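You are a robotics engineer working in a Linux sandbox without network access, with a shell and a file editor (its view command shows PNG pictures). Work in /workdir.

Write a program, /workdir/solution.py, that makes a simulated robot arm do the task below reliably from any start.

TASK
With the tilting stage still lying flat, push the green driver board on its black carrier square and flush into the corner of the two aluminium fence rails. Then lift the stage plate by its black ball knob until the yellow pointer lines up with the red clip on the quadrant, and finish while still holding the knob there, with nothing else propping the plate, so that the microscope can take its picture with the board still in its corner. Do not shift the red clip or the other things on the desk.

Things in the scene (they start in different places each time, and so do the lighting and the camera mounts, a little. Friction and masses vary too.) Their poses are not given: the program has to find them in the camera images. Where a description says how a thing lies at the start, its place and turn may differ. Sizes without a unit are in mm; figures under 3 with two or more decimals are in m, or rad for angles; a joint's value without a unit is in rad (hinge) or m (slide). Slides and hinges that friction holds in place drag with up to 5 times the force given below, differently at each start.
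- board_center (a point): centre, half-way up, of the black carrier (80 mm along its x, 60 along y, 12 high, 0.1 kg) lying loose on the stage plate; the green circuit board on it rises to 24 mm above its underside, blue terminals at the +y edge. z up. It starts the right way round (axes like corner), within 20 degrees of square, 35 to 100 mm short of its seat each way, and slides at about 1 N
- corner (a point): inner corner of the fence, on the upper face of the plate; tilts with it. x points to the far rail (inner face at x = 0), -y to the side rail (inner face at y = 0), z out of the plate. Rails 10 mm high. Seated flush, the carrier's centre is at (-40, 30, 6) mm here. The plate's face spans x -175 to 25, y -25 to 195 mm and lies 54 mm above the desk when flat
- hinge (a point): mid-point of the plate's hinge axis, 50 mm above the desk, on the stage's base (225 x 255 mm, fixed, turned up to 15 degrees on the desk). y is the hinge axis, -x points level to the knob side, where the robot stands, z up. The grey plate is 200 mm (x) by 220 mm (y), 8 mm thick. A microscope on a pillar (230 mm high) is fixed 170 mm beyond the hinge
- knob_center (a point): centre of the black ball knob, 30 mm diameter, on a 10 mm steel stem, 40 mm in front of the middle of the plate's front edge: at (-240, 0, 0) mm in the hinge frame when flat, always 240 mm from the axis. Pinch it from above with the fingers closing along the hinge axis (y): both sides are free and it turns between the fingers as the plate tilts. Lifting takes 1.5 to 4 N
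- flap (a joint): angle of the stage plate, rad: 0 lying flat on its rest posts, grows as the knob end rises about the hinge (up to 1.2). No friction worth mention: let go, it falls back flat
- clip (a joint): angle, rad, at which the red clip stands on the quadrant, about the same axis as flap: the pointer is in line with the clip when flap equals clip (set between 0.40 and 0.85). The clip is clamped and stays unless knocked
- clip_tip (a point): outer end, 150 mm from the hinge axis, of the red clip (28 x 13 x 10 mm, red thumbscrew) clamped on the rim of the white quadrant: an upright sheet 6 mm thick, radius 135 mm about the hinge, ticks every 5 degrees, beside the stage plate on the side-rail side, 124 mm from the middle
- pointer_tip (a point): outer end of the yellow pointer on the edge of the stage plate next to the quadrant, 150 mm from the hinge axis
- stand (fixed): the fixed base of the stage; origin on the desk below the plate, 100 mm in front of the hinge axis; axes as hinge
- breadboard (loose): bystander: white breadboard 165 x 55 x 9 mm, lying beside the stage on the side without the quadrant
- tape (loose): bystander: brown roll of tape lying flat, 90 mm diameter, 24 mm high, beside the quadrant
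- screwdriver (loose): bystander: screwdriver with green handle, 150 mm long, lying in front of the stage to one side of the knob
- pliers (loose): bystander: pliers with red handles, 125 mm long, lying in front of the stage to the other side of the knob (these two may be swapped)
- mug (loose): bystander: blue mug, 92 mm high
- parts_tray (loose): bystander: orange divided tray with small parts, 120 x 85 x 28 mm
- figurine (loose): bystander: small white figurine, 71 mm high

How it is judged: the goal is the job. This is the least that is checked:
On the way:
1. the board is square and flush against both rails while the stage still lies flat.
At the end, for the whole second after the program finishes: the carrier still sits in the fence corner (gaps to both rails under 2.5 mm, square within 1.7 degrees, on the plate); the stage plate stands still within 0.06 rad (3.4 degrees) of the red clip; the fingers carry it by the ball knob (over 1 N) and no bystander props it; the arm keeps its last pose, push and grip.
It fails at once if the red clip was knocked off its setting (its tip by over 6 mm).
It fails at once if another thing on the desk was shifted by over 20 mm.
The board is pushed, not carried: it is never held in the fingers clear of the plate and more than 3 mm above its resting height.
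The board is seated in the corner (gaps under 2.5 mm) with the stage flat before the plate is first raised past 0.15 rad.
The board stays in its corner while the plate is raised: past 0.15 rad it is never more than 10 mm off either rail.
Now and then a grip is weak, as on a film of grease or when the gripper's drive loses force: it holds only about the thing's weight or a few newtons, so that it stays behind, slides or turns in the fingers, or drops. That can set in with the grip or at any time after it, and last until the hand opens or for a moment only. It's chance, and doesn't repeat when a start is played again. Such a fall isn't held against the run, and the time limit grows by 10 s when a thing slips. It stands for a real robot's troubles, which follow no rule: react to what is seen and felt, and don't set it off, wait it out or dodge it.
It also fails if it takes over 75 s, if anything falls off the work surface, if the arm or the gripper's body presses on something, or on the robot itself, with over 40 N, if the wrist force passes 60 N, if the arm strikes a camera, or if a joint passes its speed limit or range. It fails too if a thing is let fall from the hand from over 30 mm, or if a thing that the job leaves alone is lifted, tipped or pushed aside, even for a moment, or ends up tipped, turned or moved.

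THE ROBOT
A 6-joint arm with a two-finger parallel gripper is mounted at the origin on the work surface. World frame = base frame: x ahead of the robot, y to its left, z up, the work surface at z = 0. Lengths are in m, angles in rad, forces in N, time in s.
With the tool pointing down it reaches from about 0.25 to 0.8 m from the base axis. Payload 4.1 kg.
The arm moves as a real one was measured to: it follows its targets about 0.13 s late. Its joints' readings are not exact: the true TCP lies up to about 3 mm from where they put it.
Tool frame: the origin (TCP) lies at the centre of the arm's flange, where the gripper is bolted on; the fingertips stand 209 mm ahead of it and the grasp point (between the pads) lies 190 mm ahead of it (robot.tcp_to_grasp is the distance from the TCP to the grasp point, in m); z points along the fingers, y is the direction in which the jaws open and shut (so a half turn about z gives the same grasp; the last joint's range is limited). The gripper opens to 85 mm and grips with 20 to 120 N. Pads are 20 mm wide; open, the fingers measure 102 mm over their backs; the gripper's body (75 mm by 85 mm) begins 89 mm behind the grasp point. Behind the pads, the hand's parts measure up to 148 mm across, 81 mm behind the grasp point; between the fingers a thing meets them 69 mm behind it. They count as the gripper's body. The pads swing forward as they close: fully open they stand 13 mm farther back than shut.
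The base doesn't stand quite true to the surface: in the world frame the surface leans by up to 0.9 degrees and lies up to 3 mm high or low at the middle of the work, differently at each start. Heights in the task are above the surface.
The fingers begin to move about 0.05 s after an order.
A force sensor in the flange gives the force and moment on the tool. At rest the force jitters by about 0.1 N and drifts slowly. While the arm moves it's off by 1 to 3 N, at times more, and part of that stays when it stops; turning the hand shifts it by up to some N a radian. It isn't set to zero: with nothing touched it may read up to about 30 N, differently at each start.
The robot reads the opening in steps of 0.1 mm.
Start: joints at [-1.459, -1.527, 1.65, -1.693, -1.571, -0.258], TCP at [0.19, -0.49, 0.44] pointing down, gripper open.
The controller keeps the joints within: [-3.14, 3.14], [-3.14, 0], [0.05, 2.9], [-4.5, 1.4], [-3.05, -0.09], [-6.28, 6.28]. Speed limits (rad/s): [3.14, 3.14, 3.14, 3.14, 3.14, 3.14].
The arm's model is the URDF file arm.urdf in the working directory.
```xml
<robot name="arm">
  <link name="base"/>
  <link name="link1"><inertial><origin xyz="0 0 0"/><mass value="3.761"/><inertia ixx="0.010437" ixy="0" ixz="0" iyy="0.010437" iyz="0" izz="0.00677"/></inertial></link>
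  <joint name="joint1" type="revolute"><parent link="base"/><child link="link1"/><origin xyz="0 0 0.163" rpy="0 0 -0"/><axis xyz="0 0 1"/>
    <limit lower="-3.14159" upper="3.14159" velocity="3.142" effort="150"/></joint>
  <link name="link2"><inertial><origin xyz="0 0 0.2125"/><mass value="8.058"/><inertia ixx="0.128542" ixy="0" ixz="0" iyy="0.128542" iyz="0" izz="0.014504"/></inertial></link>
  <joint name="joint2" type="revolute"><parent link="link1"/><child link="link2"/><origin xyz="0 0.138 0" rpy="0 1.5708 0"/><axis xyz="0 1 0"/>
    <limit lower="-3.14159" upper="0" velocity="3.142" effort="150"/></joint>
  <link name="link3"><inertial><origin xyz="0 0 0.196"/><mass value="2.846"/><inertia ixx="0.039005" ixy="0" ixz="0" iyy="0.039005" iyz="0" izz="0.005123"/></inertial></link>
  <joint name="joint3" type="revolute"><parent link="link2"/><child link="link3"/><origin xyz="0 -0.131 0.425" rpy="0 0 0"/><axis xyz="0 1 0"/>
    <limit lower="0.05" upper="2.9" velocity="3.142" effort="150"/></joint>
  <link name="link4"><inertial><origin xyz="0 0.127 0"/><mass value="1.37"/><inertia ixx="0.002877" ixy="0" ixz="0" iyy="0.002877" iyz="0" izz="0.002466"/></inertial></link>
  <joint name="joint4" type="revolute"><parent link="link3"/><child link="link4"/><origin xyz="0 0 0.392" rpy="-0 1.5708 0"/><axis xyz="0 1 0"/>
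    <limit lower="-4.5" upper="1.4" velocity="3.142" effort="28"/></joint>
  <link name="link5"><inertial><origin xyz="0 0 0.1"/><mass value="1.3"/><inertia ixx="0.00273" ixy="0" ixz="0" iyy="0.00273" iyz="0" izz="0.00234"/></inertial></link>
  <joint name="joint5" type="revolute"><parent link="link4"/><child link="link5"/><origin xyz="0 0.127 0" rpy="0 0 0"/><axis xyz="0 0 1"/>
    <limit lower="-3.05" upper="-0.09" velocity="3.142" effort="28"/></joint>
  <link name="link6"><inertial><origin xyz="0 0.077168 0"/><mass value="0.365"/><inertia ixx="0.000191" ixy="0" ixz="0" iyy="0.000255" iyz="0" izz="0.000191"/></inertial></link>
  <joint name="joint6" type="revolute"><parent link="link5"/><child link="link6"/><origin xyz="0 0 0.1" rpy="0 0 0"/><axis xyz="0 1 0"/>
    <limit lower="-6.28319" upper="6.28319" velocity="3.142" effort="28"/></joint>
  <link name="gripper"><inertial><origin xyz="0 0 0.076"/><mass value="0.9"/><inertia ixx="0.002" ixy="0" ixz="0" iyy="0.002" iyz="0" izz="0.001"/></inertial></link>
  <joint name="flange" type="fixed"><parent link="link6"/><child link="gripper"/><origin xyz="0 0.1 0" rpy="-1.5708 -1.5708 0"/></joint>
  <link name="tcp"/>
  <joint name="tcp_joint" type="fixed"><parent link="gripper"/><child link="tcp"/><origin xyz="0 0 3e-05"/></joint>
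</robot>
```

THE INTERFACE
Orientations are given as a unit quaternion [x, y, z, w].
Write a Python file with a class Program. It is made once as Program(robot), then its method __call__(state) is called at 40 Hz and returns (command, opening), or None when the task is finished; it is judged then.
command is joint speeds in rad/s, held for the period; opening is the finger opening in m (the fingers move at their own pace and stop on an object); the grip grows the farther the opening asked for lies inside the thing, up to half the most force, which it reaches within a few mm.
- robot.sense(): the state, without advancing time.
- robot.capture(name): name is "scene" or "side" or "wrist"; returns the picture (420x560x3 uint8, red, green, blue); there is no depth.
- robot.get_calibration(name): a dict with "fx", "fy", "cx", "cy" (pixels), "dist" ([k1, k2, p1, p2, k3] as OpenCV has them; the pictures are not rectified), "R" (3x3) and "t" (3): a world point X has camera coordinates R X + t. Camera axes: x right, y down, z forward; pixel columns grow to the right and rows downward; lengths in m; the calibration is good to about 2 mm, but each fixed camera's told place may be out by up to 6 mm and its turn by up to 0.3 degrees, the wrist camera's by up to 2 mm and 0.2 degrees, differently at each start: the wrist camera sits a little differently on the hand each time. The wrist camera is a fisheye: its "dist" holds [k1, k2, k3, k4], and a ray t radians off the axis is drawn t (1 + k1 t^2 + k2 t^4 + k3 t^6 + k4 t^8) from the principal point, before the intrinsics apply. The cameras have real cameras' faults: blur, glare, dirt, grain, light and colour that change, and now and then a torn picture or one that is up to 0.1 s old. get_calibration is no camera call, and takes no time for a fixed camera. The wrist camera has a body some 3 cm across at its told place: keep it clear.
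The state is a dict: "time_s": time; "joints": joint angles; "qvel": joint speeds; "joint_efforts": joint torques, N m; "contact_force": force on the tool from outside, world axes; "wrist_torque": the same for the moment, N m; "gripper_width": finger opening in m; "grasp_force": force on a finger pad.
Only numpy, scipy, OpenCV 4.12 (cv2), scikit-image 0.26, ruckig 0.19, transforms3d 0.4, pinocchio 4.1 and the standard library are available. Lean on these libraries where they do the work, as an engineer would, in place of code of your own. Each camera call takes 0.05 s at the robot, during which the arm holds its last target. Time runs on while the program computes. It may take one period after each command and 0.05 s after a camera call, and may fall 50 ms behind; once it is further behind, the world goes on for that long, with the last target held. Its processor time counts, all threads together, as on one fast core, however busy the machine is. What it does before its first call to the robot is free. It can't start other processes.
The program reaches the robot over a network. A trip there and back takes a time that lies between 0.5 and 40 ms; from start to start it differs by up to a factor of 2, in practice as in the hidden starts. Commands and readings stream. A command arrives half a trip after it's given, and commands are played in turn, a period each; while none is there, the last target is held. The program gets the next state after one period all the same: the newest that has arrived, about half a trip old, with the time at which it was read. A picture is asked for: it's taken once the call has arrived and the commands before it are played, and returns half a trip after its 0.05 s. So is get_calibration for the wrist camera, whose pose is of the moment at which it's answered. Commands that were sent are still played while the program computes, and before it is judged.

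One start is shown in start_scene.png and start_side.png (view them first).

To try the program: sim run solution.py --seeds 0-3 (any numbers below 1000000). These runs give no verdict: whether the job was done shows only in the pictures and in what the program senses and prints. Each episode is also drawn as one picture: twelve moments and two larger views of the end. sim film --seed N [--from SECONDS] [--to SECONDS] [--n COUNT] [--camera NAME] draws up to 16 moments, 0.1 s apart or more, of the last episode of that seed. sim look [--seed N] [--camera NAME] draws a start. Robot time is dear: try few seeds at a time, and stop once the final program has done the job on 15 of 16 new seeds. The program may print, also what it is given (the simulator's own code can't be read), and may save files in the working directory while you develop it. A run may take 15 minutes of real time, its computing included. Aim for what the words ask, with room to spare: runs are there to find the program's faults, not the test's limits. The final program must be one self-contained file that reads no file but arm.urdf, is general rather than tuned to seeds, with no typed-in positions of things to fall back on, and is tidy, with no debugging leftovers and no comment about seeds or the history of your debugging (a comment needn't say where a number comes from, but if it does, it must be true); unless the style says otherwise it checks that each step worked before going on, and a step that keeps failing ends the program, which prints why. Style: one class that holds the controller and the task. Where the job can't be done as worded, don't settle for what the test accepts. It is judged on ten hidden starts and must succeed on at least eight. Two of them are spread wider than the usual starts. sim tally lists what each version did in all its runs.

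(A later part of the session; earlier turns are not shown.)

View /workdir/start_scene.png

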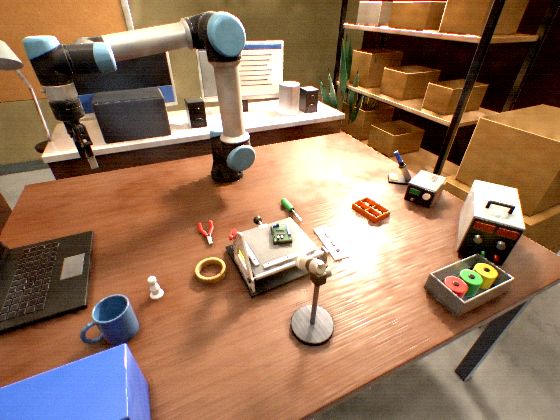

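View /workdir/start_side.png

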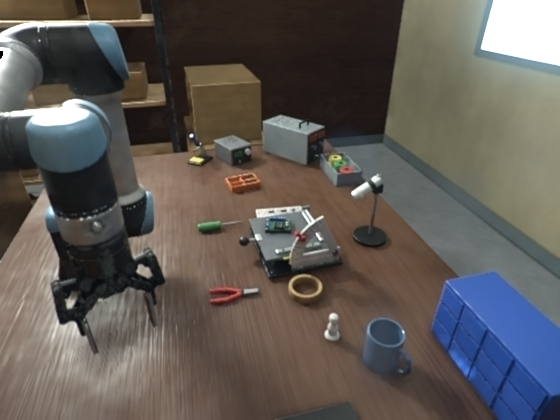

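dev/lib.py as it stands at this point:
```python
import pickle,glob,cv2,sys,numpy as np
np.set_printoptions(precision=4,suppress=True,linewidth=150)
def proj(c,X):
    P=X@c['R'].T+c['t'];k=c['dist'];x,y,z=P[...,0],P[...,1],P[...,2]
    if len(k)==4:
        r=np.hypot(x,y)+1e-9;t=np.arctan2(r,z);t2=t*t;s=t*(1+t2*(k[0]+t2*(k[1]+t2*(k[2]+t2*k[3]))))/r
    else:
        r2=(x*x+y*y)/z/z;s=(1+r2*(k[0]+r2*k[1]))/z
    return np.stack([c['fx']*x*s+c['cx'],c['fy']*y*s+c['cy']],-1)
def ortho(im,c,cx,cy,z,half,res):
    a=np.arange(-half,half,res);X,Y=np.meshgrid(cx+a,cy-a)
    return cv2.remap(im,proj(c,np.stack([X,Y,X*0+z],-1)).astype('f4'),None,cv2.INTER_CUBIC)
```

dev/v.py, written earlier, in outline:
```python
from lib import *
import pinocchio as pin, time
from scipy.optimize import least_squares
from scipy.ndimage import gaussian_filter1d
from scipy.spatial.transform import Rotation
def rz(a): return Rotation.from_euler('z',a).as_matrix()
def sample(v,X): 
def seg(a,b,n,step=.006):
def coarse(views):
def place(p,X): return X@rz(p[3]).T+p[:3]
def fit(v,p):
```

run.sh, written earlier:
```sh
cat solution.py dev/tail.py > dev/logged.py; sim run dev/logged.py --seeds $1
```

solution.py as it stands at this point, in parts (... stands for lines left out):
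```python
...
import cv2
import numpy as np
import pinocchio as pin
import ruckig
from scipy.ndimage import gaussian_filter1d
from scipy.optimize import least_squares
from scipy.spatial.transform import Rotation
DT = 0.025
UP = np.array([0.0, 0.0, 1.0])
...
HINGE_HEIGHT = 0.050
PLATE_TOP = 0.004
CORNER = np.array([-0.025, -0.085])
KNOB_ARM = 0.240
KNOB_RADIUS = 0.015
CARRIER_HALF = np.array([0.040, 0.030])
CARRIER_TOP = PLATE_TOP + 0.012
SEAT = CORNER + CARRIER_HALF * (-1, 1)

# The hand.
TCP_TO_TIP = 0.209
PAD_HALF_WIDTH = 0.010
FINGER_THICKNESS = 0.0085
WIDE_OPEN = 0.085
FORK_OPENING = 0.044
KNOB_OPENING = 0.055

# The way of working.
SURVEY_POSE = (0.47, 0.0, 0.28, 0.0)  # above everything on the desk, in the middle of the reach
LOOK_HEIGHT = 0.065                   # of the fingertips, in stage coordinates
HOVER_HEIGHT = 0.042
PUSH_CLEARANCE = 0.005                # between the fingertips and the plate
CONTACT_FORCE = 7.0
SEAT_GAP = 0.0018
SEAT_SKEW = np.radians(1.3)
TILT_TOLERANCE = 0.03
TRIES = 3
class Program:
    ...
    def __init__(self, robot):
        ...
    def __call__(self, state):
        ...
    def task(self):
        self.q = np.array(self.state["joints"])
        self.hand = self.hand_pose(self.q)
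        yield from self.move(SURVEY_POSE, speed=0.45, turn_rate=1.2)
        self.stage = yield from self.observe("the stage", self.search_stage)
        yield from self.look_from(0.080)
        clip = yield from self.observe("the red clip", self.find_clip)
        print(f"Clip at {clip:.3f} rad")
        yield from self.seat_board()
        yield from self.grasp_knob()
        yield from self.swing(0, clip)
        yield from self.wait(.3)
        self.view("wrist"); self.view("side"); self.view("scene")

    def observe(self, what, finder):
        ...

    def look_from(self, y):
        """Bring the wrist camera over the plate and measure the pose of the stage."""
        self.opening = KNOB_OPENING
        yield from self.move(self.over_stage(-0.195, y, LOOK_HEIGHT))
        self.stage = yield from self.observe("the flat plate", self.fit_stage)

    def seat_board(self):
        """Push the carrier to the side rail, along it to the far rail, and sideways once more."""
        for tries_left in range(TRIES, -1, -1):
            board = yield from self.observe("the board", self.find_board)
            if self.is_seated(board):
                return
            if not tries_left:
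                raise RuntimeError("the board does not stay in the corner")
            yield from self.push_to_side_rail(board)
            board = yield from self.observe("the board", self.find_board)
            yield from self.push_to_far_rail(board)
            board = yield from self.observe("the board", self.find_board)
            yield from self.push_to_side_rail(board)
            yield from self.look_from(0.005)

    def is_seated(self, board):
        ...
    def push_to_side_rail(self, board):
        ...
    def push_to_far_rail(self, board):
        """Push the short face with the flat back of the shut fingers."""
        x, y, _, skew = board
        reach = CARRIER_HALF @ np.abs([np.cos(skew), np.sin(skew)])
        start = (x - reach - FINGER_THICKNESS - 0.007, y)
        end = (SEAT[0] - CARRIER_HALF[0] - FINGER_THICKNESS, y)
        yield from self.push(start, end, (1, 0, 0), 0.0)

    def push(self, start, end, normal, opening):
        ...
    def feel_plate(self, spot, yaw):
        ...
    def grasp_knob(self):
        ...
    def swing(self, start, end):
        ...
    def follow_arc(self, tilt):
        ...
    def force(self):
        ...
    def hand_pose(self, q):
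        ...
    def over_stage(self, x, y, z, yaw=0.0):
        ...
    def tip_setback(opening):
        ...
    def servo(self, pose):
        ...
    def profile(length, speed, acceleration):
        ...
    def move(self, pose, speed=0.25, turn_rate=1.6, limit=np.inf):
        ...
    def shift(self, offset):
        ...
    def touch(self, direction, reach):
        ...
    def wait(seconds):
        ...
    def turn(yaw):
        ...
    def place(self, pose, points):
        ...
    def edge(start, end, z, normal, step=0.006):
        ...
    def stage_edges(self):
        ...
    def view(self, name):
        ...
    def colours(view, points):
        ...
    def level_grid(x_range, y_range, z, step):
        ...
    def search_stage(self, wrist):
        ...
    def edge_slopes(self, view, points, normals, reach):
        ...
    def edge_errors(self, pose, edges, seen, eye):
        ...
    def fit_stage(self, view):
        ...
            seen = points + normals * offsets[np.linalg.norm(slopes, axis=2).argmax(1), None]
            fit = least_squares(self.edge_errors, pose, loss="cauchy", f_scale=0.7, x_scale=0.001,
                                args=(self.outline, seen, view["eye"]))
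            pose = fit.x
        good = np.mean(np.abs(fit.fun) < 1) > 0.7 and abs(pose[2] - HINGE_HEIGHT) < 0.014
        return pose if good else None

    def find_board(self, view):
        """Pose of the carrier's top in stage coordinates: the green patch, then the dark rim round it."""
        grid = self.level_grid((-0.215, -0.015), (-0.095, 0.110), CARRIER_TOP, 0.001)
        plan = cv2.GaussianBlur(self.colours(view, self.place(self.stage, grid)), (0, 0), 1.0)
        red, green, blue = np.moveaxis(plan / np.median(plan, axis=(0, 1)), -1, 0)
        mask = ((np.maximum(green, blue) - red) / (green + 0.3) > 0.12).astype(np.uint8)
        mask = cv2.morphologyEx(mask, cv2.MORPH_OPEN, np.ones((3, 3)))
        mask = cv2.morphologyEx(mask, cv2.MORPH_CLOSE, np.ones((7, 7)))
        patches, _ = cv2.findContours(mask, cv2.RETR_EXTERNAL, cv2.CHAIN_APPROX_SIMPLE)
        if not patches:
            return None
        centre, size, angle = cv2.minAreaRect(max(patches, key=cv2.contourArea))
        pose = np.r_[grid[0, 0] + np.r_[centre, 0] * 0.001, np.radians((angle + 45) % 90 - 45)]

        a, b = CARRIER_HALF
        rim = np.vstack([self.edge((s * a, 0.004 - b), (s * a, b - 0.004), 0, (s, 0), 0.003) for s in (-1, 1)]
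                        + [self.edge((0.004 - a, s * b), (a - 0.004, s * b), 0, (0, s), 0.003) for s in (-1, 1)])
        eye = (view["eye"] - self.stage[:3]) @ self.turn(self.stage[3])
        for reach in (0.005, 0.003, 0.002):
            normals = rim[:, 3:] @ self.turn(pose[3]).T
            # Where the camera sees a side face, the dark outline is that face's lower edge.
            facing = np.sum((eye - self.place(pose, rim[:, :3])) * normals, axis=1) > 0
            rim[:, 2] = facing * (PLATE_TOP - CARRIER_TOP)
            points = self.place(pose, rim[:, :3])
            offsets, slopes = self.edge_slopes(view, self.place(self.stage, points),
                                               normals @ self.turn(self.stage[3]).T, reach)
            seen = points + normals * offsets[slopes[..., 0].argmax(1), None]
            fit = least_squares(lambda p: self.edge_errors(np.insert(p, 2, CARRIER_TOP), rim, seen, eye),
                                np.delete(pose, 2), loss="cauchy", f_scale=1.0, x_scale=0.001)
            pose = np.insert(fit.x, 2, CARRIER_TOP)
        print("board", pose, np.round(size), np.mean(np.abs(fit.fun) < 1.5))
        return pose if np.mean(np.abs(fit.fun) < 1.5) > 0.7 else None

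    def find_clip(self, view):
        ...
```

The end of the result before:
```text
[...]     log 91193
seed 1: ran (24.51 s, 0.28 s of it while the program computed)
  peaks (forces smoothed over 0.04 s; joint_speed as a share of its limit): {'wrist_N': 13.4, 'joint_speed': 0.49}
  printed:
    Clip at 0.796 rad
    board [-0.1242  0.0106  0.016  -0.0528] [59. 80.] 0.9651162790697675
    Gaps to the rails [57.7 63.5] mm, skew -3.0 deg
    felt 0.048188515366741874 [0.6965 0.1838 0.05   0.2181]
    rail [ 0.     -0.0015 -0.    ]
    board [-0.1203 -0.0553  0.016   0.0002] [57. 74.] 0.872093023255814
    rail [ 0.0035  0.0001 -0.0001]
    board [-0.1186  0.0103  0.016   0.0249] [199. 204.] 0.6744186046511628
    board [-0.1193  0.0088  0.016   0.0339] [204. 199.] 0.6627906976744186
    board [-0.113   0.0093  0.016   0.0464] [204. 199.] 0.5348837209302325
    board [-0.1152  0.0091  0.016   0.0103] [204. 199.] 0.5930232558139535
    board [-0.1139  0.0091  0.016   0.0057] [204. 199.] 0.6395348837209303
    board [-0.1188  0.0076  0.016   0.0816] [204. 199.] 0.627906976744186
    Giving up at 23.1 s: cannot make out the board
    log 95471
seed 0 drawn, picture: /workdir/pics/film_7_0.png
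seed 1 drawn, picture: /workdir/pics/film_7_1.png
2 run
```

```bash
cd /workdir; cat > dev/views.py <<'E'
from lib import *
rows=[]
idx=eval(sys.argv[1])
for n in sys.argv[2:]:
    V,T=pickle.load(open(f'dev/data/r{n}.pkl','rb'));rows.append(np.hstack([V[i]['image'] for i in idx]))
cv2.imwrite('dev/z.png',np.vstack(rows)[:,:,::-1])
E
cat > dev/tr.py <<'E'
from lib import *
from v import rz
V,T=pickle.load(open(f'dev/data/r{sys.argv[1]}.pkl','rb'));a,b,k=map(float,sys.argv[2:5])
T=[t for t in T if a<=t['time_s']<=b];f0=T[0]['contact_force'];np.set_printoptions(precision=1)
for t in T[::int(k)]:
    S=t['stage'];R=rz(S[3]);print('%.2f'%t['time_s'],'/'.join(t['chain'][-2:]),(t['hand']-S)[:3]@R*1e3,(t['real']-t['hand'])[:3]@R*1e3,'F',(t['contact_force']-f0)@R,'w %.1f g %.1f'%(t['gripper_width']*1e3,t['grasp_force']),t['give']*1e3)
E
python3 dev/views.py 4,7,8 91193 95471; python3 dev/tr.py 91193 8 21 5
```

View /workdir/dev/z.png

```text
8.01 feel_plate/touch [-109.6   91.6    6.7] [-0.   0.   0.9] F [0. 0. 0.] w 44.0 g 0.0 0.0
8.13 feel_plate/touch [-109.6   91.6    6. ] [-0.   0.   0.9] F [ 0.3  0.2 -0.6] w 44.0 g 0.0 0.0
8.26 feel_plate/touch [-109.6   91.6    5.2] [0.  0.  0.9] F [0.4 0.1 0.1] w 44.0 g 0.0 0.0
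8.38 feel_plate/touch [-109.6   91.6    4.5] [0.  0.  0.9] F [-0.4  0.1  0.1] w 44.0 g 0.0 0.0
8.51 feel_plate/touch [-109.6   91.6    3.7] [0.  0.  0.9] F [-0.1  0.4 -0.3] w 44.0 g 0.0 0.0
8.63 feel_plate/touch [-109.6   91.6    3. ] [0.  0.  0.9] F [ 0.1 -0.2 -0.7] w 44.0 g 0.0 0.0
8.76 feel_plate/touch [-109.6   91.6    2.2] [0.  0.  0.9] F [ 0.2  0.4 -0.2] w 44.0 g 0.0 0.0
8.88 feel_plate/touch [-109.6   91.6    1.4] [0.  0.  0.9] F [-0.2  0.1 -0.5] w 44.0 g 0.0 0.0
9.01 feel_plate/touch [-109.6   91.6    0.7] [0.  0.  0.9] F [-0.2 -0.1 -0. ] w 44.0 g 0.0 0.0
9.13 feel_plate/touch [-109.6   91.6   -0.1] [0. 0. 1.] F [-1.8 -0.3  5. ] w 44.0 g 2.5 0.0
9.26 shift/move [-109.6   91.6    1.3] [ 0.1  0.  -0.5] F [-5.2 -0.8 11.6] w 44.1 g 5.8 0.0
9.38 shift/move [-109.6   91.6    3.9] [-0.   0.  -2.5] F [ 0.1  0.3 -0.8] w 44.0 g 0.0 0.0
9.51 push/wait [-109.6   91.6    3.9] [ 0.   0.  -0.7] F [ 0.2  0.1 -0.9] w 44.0 g 0.0 0.0
9.63 push/move [-109.6   91.6    4.7] [ 0.   0.  -0.8] F [ 0.1  0.1 -0.8] w 44.0 g 0.0 0.0
9.76 push/move [-109.6   91.6    5.9] [-0.   0.  -1.3] F [ 0.1 -0.5 -0.7] w 44.0 g 0.0 0.0
9.88 push/move [-109.5   90.     5.9] [-0.   1.6 -0.2] F [ 0.2 -0.3 -0.7] w 44.0 g 0.0 0.0
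10.01 push/move [-109.3   85.1    5.9] [-0.2  5.  -0. ] F [-0.5  0.3 -0.9] w 44.0 g 0.0 0.0
10.13 push/move [-109.1   80.1    5.9] [-0.3  5.9 -0. ] F [ 0.6  0.7 -1. ] w 44.0 g 0.0 0.0
10.26 push/move [-108.8   75.1    5.9] [-0.2  6.   0. ] F [-0.5  0.5 -0.9] w 44.0 g 0.1 0.0
10.38 push/move [-108.6   70.1    5.9] [-0.3  6.  -0. ] F [-0.3  0.6 -0.9] w 44.0 g 0.1 0.0
10.51 push/move [-108.4   65.2    5.9] [-0.3  6.  -0. ] F [-0.   0.6 -0.5] w 44.0 g 0.1 0.0
10.63 push/move [-108.2   60.2    5.9] [-0.3  6.  -0. ] F [ 0.6  0.1 -0.5] w 44.0 g 0.1 0.0
10.76 push/move [-108.    55.2    5.9] [-0.3  6.  -0. ] F [-0.6  0.  -0.3] w 44.0 g 0.1 0.0
10.88 push/move [-107.7   50.3    5.9] [-0.3  6.  -0. ] F [-0.2  0.7 -0.3] w 44.0 g 0.1 0.0
11.01 push/move [-107.5   45.3    5.9] [-0.3  6.  -0. ] F [ 0.1  0.6 -1.1] w 44.0 g 0.1 0.0
11.13 push/move [-107.3   40.3    5.9] [-0.3  6.  -0. ] F [-0.   0.  -0.8] w 44.0 g 0.1 0.0
11.26 push/move [-107.1   35.3    5.9] [-0.3  6.  -0. ] F [-0.5 -0.  -0.6] w 44.0 g 0.1 0.0
11.38 push/move [-106.9   30.4    5.9] [-0.3  6.  -0. ] F [-0.4  0.5 -0.7] w 44.0 g 0.1 0.0
11.51 push/move [-106.7   25.4    5.9] [-0.3  6.1 -0. ] F [ 0.   0.8 -1.4] w 44.0 g 0.1 0.0
11.63 push/move [-106.4   20.4    5.9] [-0.3  6.1 -0. ] F [-0.3  0.1  0.1] w 44.0 g 0.1 0.0
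11.76 push/move [-106.2   15.5    5.9] [-0.3  6.  -0. ] F [-0.1  0.3 -0.4] w 44.0 g 0.1 0.0
11.88 push/move [-106.    10.5    5.9] [-0.3  6.  -0. ] F [-0.   0.2 -1. ] w 44.0 g 0.1 0.0
12.01 push/move [-105.8    5.5    5.9] [-0.3  6.  -0. ] F [ 0.1 -0.  -1.5] w 44.0 g 0.1 0.0
12.13 push/move [-105.6    0.5    5.9] [-0.3  6.1 -0. ] F [-0.1  0.6 -1.2] w 44.0 g 0.1 0.0
12.26 push/move [-105.4   -4.4    5.9] [-0.3  6.1 -0. ] F [-0.4  1.3 -0.8] w 44.0 g 0.1 0.0
12.38 push/move [-105.1   -9.1    5.9] [-0.3  5.7 -0. ] F [-0.5  0.9 -0.7] w 44.0 g 0.1 0.0
12.51 push/move [-105.1  -10.     5.9] [-0.1  2.1 -0. ] F [ 0.1  1.1 -0.9] w 44.0 g 0.1 0.0
12.63 touch/wait [-105.1  -10.     5.9] [-0.   0.4 -0. ] F [-0.3  0.8 -0.3] w 44.0 g 0.1 0.0
12.76 push/touch [-105.1  -10.6    5.9] [-0.   0.7 -0. ] F [ 0.   0.8 -0.5] w 44.0 g 0.1 0.0
12.88 push/touch [-105.1  -11.4    5.9] [-0.   0.9 -0. ] F [ 0.1  0.9 -0.6] w 44.0 g 0.1 0.0
13.01 push/touch [-105.1  -12.1    5.9] [-0.   0.9 -0. ] F [ 0.6  0.4 -0.5] w 44.0 g 0.1 0.0
13.13 push/touch [-105.1  -12.9    5.9] [-0.  1. -0.] F [-0.1  0.7 -0.3] w 44.0 g 0.1 0.0
13.26 push/touch [-105.1  -13.6    5.9] [-0.  1. -0.] F [ 0.2  0.5 -0.9] w 44.0 g 0.1 0.0
13.38 push/touch [-105.1  -14.4    5.9] [-0.  1. -0.] F [-0.1  0.6 -1. ] w 44.0 g 0.1 0.0
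13.51 push/touch [-105.1  -15.1    5.9] [-0.  1. -0.] F [-0.5  0.8 -0.6] w 44.0 g 0.1 0.0
13.63 push/touch [-105.1  -15.9    5.9] [-0.  1. -0.] F [ 0.2  2.1 -0.8] w 44.0 g 1.0 0.0
13.76 push/touch [-105.1  -16.6    5.9] [ 0.   1.6 -0. ] F [ 0.6  6.4 -0.5] w 44.0 g 3.1 0.0
13.88 shift/move [-105.1  -16.     5.9] [ 0.   0.8 -0. ] F [ 0.7 10.3 -0.1] w 44.0 g 5.0 0.0
14.01 shift/move [-105.1  -13.1    5.9] [ 0.  -1.8 -0. ] F [ 0.1  5.1 -0.3] w 44.0 g 2.3 0.0
14.13 shift/move [-105.1  -12.8    6. ] [-0.  -0.9 -0.1] F [-0.   0.5 -0.6] w 44.0 g 0.0 0.0
14.26 shift/move [-105.1  -12.8   10.5] [-0.1 -0.1 -4.4] F [-0.3 -0.  -0.9] w 44.0 g 0.0 0.0
14.38 shift/move [-105.1  -12.8   23.3] [ -0.2   0.  -13.3] F [ 0.1 -0.6 -1.4] w 44.0 g 0.0 0.0
14.51 shift/move [-105.1  -12.8   36.1] [ -0.1   0.  -15.2] F [-0.1  0.3 -0.1] w 44.0 g 0.0 0.0
14.63 shift/move [-105.1  -12.8   40.6] [ 0.2 -0.  -7.4] F [ 0.1 -0.4 -0.6] w 44.0 g 0.0 0.0
14.76 observe/wait [-105.1  -12.8   40.7] [ 0.2 -0.  -1.4] F [ 0.1 -0.  -0.6] w 44.0 g 0.0 0.0
14.88 observe/wait [-105.1  -12.8   40.7] [ 0.1 -0.  -0.2] F [-0.1 -0.2 -0.9] w 44.0 g 0.0 0.0
15.01 observe/wait [-105.1  -12.8   40.7] [ 0.  0. -0.] F [-0.2 -0.  -0.7] w 44.0 g 0.0 0.0
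15.19 push/move [-107.6  -14.5   40.7] [2.4 1.6 0. ] F [ 0.3  0.4 -0.7] w 34.3 g 0.0 0.0
15.32 push/move [-117.9  -21.9   40.7] [10.3  7.5 -0.1] F [ 0.7  0.3 -0.7] w 15.6 g 0.0 0.0
15.44 push/move [-134.9  -34.2   40.7] [18.5 13.3 -0. ] F [ 0.7  0.7 -0.2] w 0.2 g 0.0 0.0
15.57 push/move [-151.1  -45.8   40.7] [19.5 13.9  0. ] F [ 0.9  0.1 -0.4] w 0.0 g 0.0 0.0
15.69 push/move [-159.7  -52.    40.7] [12.3  8.7  0.1] F [ 0.2 -0.3 -0.9] w 0.0 g 0.0 0.0
15.82 push/move [-161.1  -53.    40.7] [3.9 2.7 0.1] F [-0.5 -0.3 -0.3] w 0.0 g 0.0 0.0
15.94 push/wait [-161.1  -53.    40.7] [0.7 0.4 0.1] F [-0.1  0.8 -0.7] w 0.0 g 0.0 0.0
16.07 push/move [-161.1  -53.    37.9] [0.1 0.  2.7] F [ 0.4  0.2 -0.6] w 0.0 g 0.0 0.0
16.19 push/move [-161.1  -53.    30.8] [ 0.1 -0.   7.5] F [ 0.8  0.3 -0.2] w 0.0 g 0.0 0.0
16.32 push/move [-161.1  -53.    23.5] [ 0.1 -0.   8.7] F [-0.4  0.1  0. ] w 0.0 g 0.0 0.0
16.44 push/move [-161.1  -53.    16.1] [0.  0.  8.8] F [-0.3 -0.5 -0.3] w 0.0 g 0.0 0.0
16.57 push/move [-161.1  -53.     9.4] [ 0.  -0.   8.3] F [-0.1  0.4 -0.2] w 0.0 g 0.0 0.0
16.69 push/move [-161.1  -53.     7.7] [-0.   0.   3.4] F [-0.9  0.3 -0.7] w 0.0 g 0.0 0.0
16.82 push/move [-159.5  -53.     7.7] [-1.7  0.   0.5] F [ 0.2  0.2 -0.7] w 0.0 g 0.0 0.0
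16.94 push/move [-154.6  -53.     7.7] [-5.   0.   0.1] F [-0.5 -0.4 -0.7] w 0.0 g 0.0 0.0
17.07 push/move [-149.7  -53.     7.7] [-5.8 -0.   0. ] F [-0.2 -0.2 -0.4] w 0.0 g 0.0 0.0
17.19 push/move [-144.7  -53.     7.7] [-6.  0.  0.] F [-0.4  0.2 -0.3] w -0.0 g 0.2 0.0
17.32 push/move [-139.8  -53.     7.7] [-6.  0. -0.] F [-0.8  0.2 -0.6] w -0.0 g 0.2 0.0
17.44 push/move [-134.9  -53.     7.7] [-6.   0.1 -0. ] F [-1.  -0.2 -1.1] w -0.0 g 0.2 0.0
17.57 push/move [-129.9  -53.     7.7] [-6.   0.1 -0. ] F [-1.2  1.2 -2. ] w -0.0 g 0.2 0.0
17.69 push/move [-125.   -53.     7.7] [-6.   0.1 -0. ] F [-1.2  0.7 -0.8] w -0.0 g 0.2 0.0
17.82 push/move [-120.1  -53.     7.7] [-5.9  0.1 -0. ] F [-1.   0.3 -0.5] w -0.0 g 0.2 0.0
17.94 push/move [-118.5  -53.     7.7] [-2.9  0.  -0. ] F [-0.4  0.5 -0.2] w -0.0 g 0.2 0.0
18.07 touch/wait [-118.5  -53.     7.7] [-0.6  0.1 -0.1] F [-0.7  1.1  0.2] w -0.0 g 0.2 0.0
18.19 push/touch [-118.1  -53.     7.7] [-0.6  0.1 -0. ] F [-0.8  0.4 -0.2] w -0.0 g 0.2 0.0
18.32 push/touch [-117.3  -53.     7.7] [-0.9  0.1 -0. ] F [-0.4  0.  -0.5] w -0.0 g 0.2 0.0
18.44 push/touch [-116.6  -53.     7.7] [-1.   0.1 -0. ] F [-0.6  0.4 -0.5] w -0.0 g 0.2 0.0
18.57 push/touch [-115.8  -53.     7.7] [-1.   0.1 -0. ] F [-0.8  0.6 -0.1] w -0.0 g 0.2 0.0
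18.69 push/touch [-115.   -53.     7.7] [-1.   0.1 -0. ] F [-1.1  0.5 -0.7] w -0.0 g 0.2 0.0
18.82 push/touch [-114.3  -53.     7.7] [-1.   0.1 -0. ] F [-1.1  0.9 -0.7] w -0.0 g 0.2 0.0
18.94 push/touch [-113.6  -53.     7.7] [-1.   0.1 -0. ] F [-0.2  0.1 -0.5] w -0.0 g 0.2 0.0
19.07 push/touch [-112.8  -53.     7.7] [-1.   0.1 -0. ] F [-0.6  0.2 -0.8] w -0.0 g 0.2 0.0
19.19 push/touch [-112.   -53.     7.7] [-1.   0.1 -0. ] F [-1.   0.7 -0.7] w -0.0 g 0.2 0.0
19.32 push/touch [-111.3  -53.     7.7] [-1.   0.1 -0. ] F [-0.9  0.5 -0.9] w -0.0 g 0.2 0.0
19.44 push/touch [-110.6  -53.     7.7] [-1.   0.1 -0. ] F [-1.   0.6 -0.9] w -0.0 g 0.2 0.0
19.57 push/touch [-109.8  -53.     7.7] [-1.   0.1 -0. ] F [-0.4  0.4 -0.3] w -0.0 g 0.2 0.0
19.69 push/touch [-109.   -53.     7.7] [-1.   0.1 -0.1] F [-1.7  0.7  0. ] w -0.0 g 0.8 0.0
19.82 push/touch [-108.3  -53.     7.7] [-1.4  0.1 -0.1] F [-7.3  0.5  3.8] w -0.0 g 3.5 0.0
19.94 shift/move [-109.6  -53.     7.7] [ 0.3  0.1 -0.2] F [-11.5   1.1   6.2] w -0.0 g 5.7 0.0
20.07 shift/move [-112.2  -53.     7.7] [ 2.2  0.  -0.1] F [-2.3  0.5  0.4] w -0.0 g 1.2 0.0
20.19 shift/move [-112.3  -53.     8.1] [ 0.7  0.  -0.3] F [ 0.1  0.2 -0.2] w 0.0 g 0.0 0.0
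20.32 shift/move [-112.3  -53.    14. ] [ 0.   0.  -5.8] F [ 0.3 -0.  -0.6] w 0.0 g 0.0 0.0
20.44 shift/move [-112.3  -53.    26.9] [ -0.1   0.  -13.7] F [ 0.2  0.7 -1.1] w 0.0 g 0.0 0.0
20.57 shift/move [-112.3  -53.    37.9] [ -0.   -0.  -13.5] F [-0.2  0.2 -0.9] w 0.0 g 0.0 0.0
20.69 shift/move [-112.3  -53.    40.7] [ 0.2 -0.  -5.4] F [ 0.5  0.2 -0.1] w 0.0 g 0.0 0.0
20.82 observe/wait [-112.3  -53.    40.7] [ 0.1 -0.  -0.9] F [-0.2 -0.1 -0.4] w 0.0 g 0.0 0.0
20.94 observe/wait [-112.3  -53.    40.7] [ 0.  -0.  -0.1] F [-0.2 -0.3 -0.9] w 0.0 g 0.0 0.0
```

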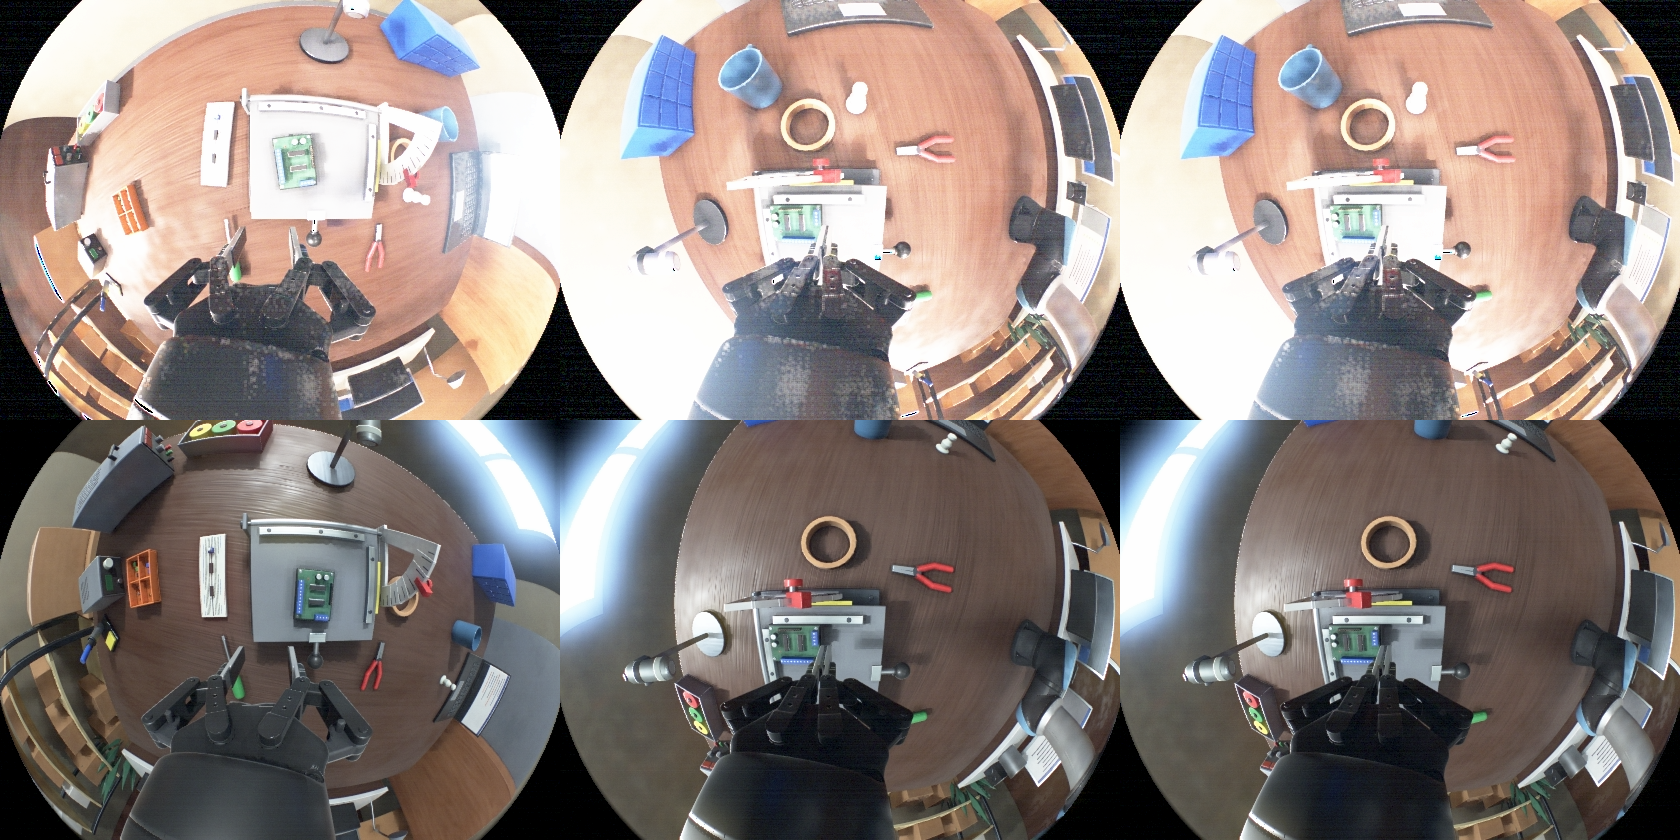

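```bash
cd /workdir; python3 - <<'E'
s=open('solution.py').read()
a=s.index('        grid = self.level_grid((-0.215');b=s.index('        eye = (view["eye"] - self.stage')
s=s[:a]+'''        a, b = CARRIER_HALF
        rim = np.vstack([self.edge((s * a, 0.004 - b), (s * a, b - 0.004), 0, (s, 0), 0.003) for s in (-1, 1)]
                        + [self.edge((0.004 - a, s * b), (a - 0.004, s * b), 0, (0, s), 0.003) for s in (-1, 1)])
        pose = self.search_board(view, rim)
'''+s[b:]
s=s.replace('''    def find_board(self, view):
        """Pose of the carrier's top in stage coordinates: the green patch, then the dark rim round it."""''','''    def search_board(self, view, rim):
        """Rough pose of the carrier's top: the best dark rectangle near the greenest patch on the plate."""
        step = 0.001
        grid = self.level_grid((-0.220, 0.0), (-0.110, 0.120), CARRIER_TOP, step)
        plan = cv2.GaussianBlur(self.colours(view, self.place(self.stage, grid)), (0, 0), 1.0)
        red, green, blue = np.moveaxis(np.log(plan.clip(0) + 30), -1, 0)
        greenness = np.minimum(green - red, 2 * green - red - blue)
        patch = cv2.minMaxLoc(cv2.blur(greenness, (70, 50)))[3]
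        centres = self.level_grid((-18, 19), (-18, 19), 0, 2)[..., :2].reshape(-1, 1, 2) + patch
        matches = []
        for yaw in np.radians(np.arange(-39, 40, 3)):
            inner, outer = (centres + ((rim[:, :3] + side * rim[:, 3:]) @ self.turn(yaw).T)[:, :2] / step
                            for side in (-0.0025, 0.0025))
            inside, outside = (cv2.remap(red, np.float32(cells), None, cv2.INTER_LINEAR) for cells in (inner, outer))
            scores = np.tanh(2 * (outside - inside)).mean(1)
            matches.append((scores.max(), *(grid[0, 0, :2] + step * centres[scores.argmax(), 0]), CARRIER_TOP, yaw))
        return np.array(max(matches)[1:])

    def find_board(self, view):
        """Exact pose of the carrier's top in stage coordinates, from its dark outline."""''')
s=s.replace("np.round(size), ","").replace("FINGER_THICKNESS = 0.0085","FINGER_THICKNESS = 0.006").replace("FINGER_THICKNESS - 0.007","FINGER_THICKNESS - 0.009")
s=s.replace('''            board = yield from self.observe("the board", self.find_board)
            yield from self.push_to_side_rail(board)
            yield from self.look''','''            yield from self.push_to_side_rail((*SEAT,0,0))
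            yield from self.look''')
open('solution.py','w').write(s)
E
sh dev/run.sh 0-3
```

```text
seed 0: stopped at 21.57 s: the force at the wrist passed 60 N (21.57 s, 0.48 s of it while the program computed)
  peaks (forces smoothed over 0.04 s; joint_speed as a share of its limit): {'wrist_N': 61.06, 'joint_speed': 0.51}
  printed:
    Clip at 0.551 rad
    board [-0.1035  0.0282  0.016   0.1497] 0.7906976744186046
    Gaps to the rails [34.5 77.6] mm, skew 8.6 deg
    felt 0.06102967991970179 [ 0.6955 -0.1392  0.052  -0.2496]
    rail None
    board [-0.0842 -0.0192  0.016  -0.6637] 0.6162790697674418
    board [-0.078  -0.0165  0.016  -0.391 ] 0.7906976744186046
    rail None
    blocked
    blocked
seed 1: ran (61.2 s, 0.57 s of it while the program computed)
  peaks (forces smoothed over 0.04 s; joint_speed as a share of its limit): {'wrist_N': 12.68, 'joint_speed': 0.51}
  printed:
    Clip at 0.797 rad
    board [-0.1334  0.0111  0.016  -0.0556] 0.872093023255814
    Gaps to the rails [66.8 63.9] mm, skew -3.2 deg
    felt 0.04833636871948324 [0.6965 0.1838 0.05   0.2178]
    rail [ 0.     -0.0016 -0.    ]
    board [-0.1301 -0.0553  0.016   0.0173] 0.7906976744186046
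    rail [ 0.001   0.0001 -0.0001]
    rail [ 0.     -0.0011  0.    ]
    board [-0.0791 -0.055   0.016   0.0092] 0.7674418604651163
    Gaps to the rails [13.9 -0.4] mm, skew 0.5 deg
    rail [ 0.     -0.0009  0.    ]
    board [-0.076  -0.0546  0.016   0.0185] 0.8488372093023255
    rail [ 0.0001  0.     -0.0001]
    rail [-0.     -0.0007  0.    ]
    board [-0.0789 -0.055   0.016   0.0096] 0.7558139534883721
    Gaps to the rails [13.6 -0.4] mm, skew 0.5 deg
    rail [-0.     -0.0009 -0.    ]
    board [-0.0765 -0.0545  0.016   0.0219] 0.8372093023255814
    rail [ 0.      0.     -0.0001]
    rail [-0.     -0.0007  0.    ]
    board [-0.0788 -0.0551  0.016   0.0107] 0.7674418604651163
    Gaps to the rails [13.4 -0.5] mm, skew 0.6 deg
    Giving up at 59.7 s: the board does not stay in the corner
    log 95471
seed 2: ran (8.43 s, 0.58 s of it while the program computed)
  peaks (forces smoothed over 0.04 s; joint_speed as a share of its limit): {'wrist_N': 0.88, 'joint_speed': 0.35}
  printed:
    Clip at 0.684 rad
    board [-0.11    0.0151  0.016  -0.2893] 0.6046511627906976
    board [-0.1098  0.0149  0.016  -0.2975] 0.627906976744186
    board [-0.1101  0.0155  0.016  -0.2725] 0.6395348837209303
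    board [-0.1104  0.0162  0.016  -0.2345] 0.4418604651162791
    board [-0.1101  0.0151  0.016  -0.2858] 0.627906976744186
    board [-0.1101  0.0148  0.016  -0.3006] 0.627906976744186
    Giving up at 7.0 s: cannot make out the board
    log 7430
seed 3: stopped at 7.54 s: the force at the wrist passed 60 N (7.54 s, 0.39 s of it while the program computed)
  peaks (forces smoothed over 0.04 s; joint_speed as a share of its limit): {'wrist_N': 60.01, 'joint_speed': 0.5}
  printed:
    Clip at 0.698 rad
    board [-0.131  -0.0039  0.016  -0.2509] 0.7441860465116279
    Gaps to the rails [59.8 42.2] mm, skew -14.4 deg
    blocked
seed 0 drawn, picture: /workdir/pics/film_11_0.png
seed 1 drawn, picture: /workdir/pics/film_11_1.png
seed 2 drawn, picture: /workdir/pics/film_11_2.png
seed 3 drawn, picture: /workdir/pics/film_11_3.png
4 run
```

```bash
cd /workdir; cat > dev/b.py <<'E'
from lib import *
sys.path.insert(0,'.');import solution as S
P=S.Program(None);tiles=[]
for f in (sorted(glob.glob('dev/data/r*.pkl')) if len(sys.argv)<2 else [f'dev/data/r{n}.pkl' for n in sys.argv[1:]]):
    V,T=pickle.load(open(f,'rb'))
    for v in [v for v in V if 'seat_board' in v['chain'] and 'look_from' not in v['chain']][:3]:
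        v=dict(v,image=v['image'].astype('f4'));P.stage=v['stage']
        grid=P.level_grid((-.22,0),(-.11,.12),.016,.001);plan=cv2.GaussianBlur(P.colours(v,P.place(P.stage,grid)),(0,0),1)
        r,g,b=np.moveaxis(np.log(plan.clip(0)+30),-1,0);G=np.minimum(g-r,2*g-r-b);print(cv2.minMaxLoc(cv2.blur(G,(70,50))))
        tiles.append(np.hstack([plan,np.dstack([G*300+100]*3)]))
cv2.imwrite('dev/z.png',np.vstack([np.hstack(tiles[i:i+3]) for i in range(0,len(tiles)-2,3)])[:,:,::-1].clip(0,255).astype('u1'))
E
python3 dev/b.py; sed -n '/def find_board/,/def find_clip/p' solution.py
```

View /workdir/dev/z.png

```text
(-0.10600090026855469, 0.08942821621894836, (0, 227), (113, 133))
(-0.10594251751899719, 0.08963014930486679, (0, 229), (113, 133))
(-0.10573676228523254, 0.08945608884096146, (0, 228), (113, 133))
(-0.1781517118215561, 0.10874935239553452, (0, 229), (118, 150))
(-0.15867705643177032, 0.1359885334968567, (4, 45), (118, 54))
(-0.14411671459674835, 0.11619006097316742, (0, 24), (159, 53))
(-0.08946385979652405, 0.22875580191612244, (7, 0), (104, 115))
(-0.06599617749452591, 0.2228134572505951, (7, 7), (108, 51))
(-0.10666105151176453, 0.19300994277000427, (10, 229), (159, 49))
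    def find_board(self, view):
        """Exact pose of the carrier's top in stage coordinates, from its dark outline."""
        a, b = CARRIER_HALF
        rim = np.vstack([self.edge((s * a, 0.004 - b), (s * a, b - 0.004), 0, (s, 0), 0.003) for s in (-1, 1)]
                        + [self.edge((0.004 - a, s * b), (a - 0.004, s * b), 0, (0, s), 0.003) for s in (-1, 1)])
        pose = self.search_board(view, rim)
        eye = (view["eye"] - self.stage[:3]) @ self.turn(self.stage[3])
        for reach in (0.005, 0.003, 0.002):
            normals = rim[:, 3:] @ self.turn(pose[3]).T
            # Where the camera sees a side face, the dark outline is that face's lower edge.
            facing = np.sum((eye - self.place(pose, rim[:, :3])) * normals, axis=1) > 0
            rim[:, 2] = facing * (PLATE_TOP - CARRIER_TOP)
            points = self.place(pose, rim[:, :3])
            offsets, slopes = self.edge_slopes(view, self.place(self.stage, points),
                                               normals @ self.turn(self.stage[3]).T, reach)
            seen = points + normals * offsets[slopes[..., 0].argmax(1), None]
            fit = least_squares(lambda p: self.edge_errors(np.insert(p, 2, CARRIER_TOP), rim, seen, eye),
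                                np.delete(pose, 2), loss="cauchy", f_scale=1.0, x_scale=0.001)
            pose = np.insert(fit.x, 2, CARRIER_TOP)
        print("board", pose, np.mean(np.abs(fit.fun) < 1.5))
        return pose if np.mean(np.abs(fit.fun) < 1.5) > 0.7 else None

    def find_clip(self, view):
```

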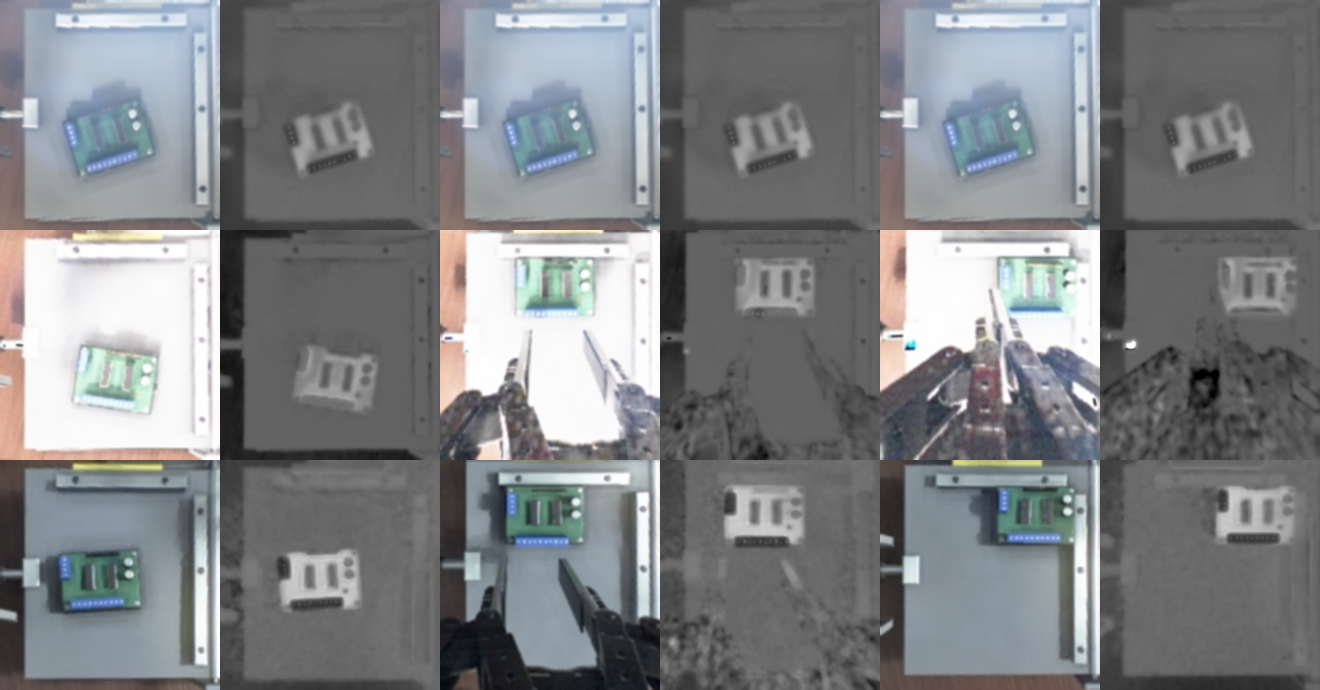

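```bash
cd /workdir; cat > dev/b2.py <<'E'
from lib import *
sys.path.insert(0,'.');import solution as S
P=S.Program(None)
V,T=pickle.load(open('dev/data/r91193.pkl','rb'));v=V[5];v=dict(v,image=v['image'].astype('f4'));P.stage=v['stage']
o=P.search_board
def sb(v,rim):
    r=o(v,rim);print('search',r);return r
P.search_board=sb;P.find_board(v)
grid=P.level_grid((-.22,0),(-.11,.12),.016,.001);plan=cv2.GaussianBlur(P.colours(v,P.place(P.stage,grid)),(0,0),1)
print(plan[105:190,110,0].round());print(plan[150,65:165,0].round())
E
python3 dev/b2.py
```

```text
search [-0.104   0.028   0.016   0.1571]
board [-0.1035  0.0284  0.016   0.1668] 0.7790697674418605
[232. 226. 222. 219. 216. 214. 212. 207. 199. 192. 186. 181. 173. 166. 165. 170. 179. 185. 182. 177. 174. 171. 164. 161. 168. 179. 184. 189. 199.
 211. 219. 221. 216. 208. 199. 195. 196. 202. 209. 214. 216. 216. 214. 211. 206. 200. 194. 188. 182. 169. 154. 144. 141. 141. 142. 143. 144. 141.
 134. 124. 114. 113. 132. 169. 203. 223. 235. 241. 239. 232. 221. 200. 173. 168. 190. 214. 228. 234. 237. 240. 243. 245. 246. 247. 247.]
[245. 245. 244. 242. 239. 235. 232. 228. 220. 206. 196. 201. 215. 223. 223. 222. 219. 217. 216. 216. 216. 216. 216. 217. 217. 216. 215. 212. 208.
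 204. 198. 192. 188. 187. 192. 202. 208. 204. 194. 189. 189. 194. 205. 213. 209. 200. 194. 195. 200. 206. 210. 212. 209. 204. 199. 196. 196. 200.
 201. 196. 188. 183. 182. 180. 176. 173. 176. 180. 177. 171. 167. 172. 178. 180. 185. 204. 230. 246. 251. 252. 253. 253. 251. 247. 236. 223. 213.
 206. 196. 183. 181. 195. 213. 227. 238. 244. 247. 248. 248. 248.]
```

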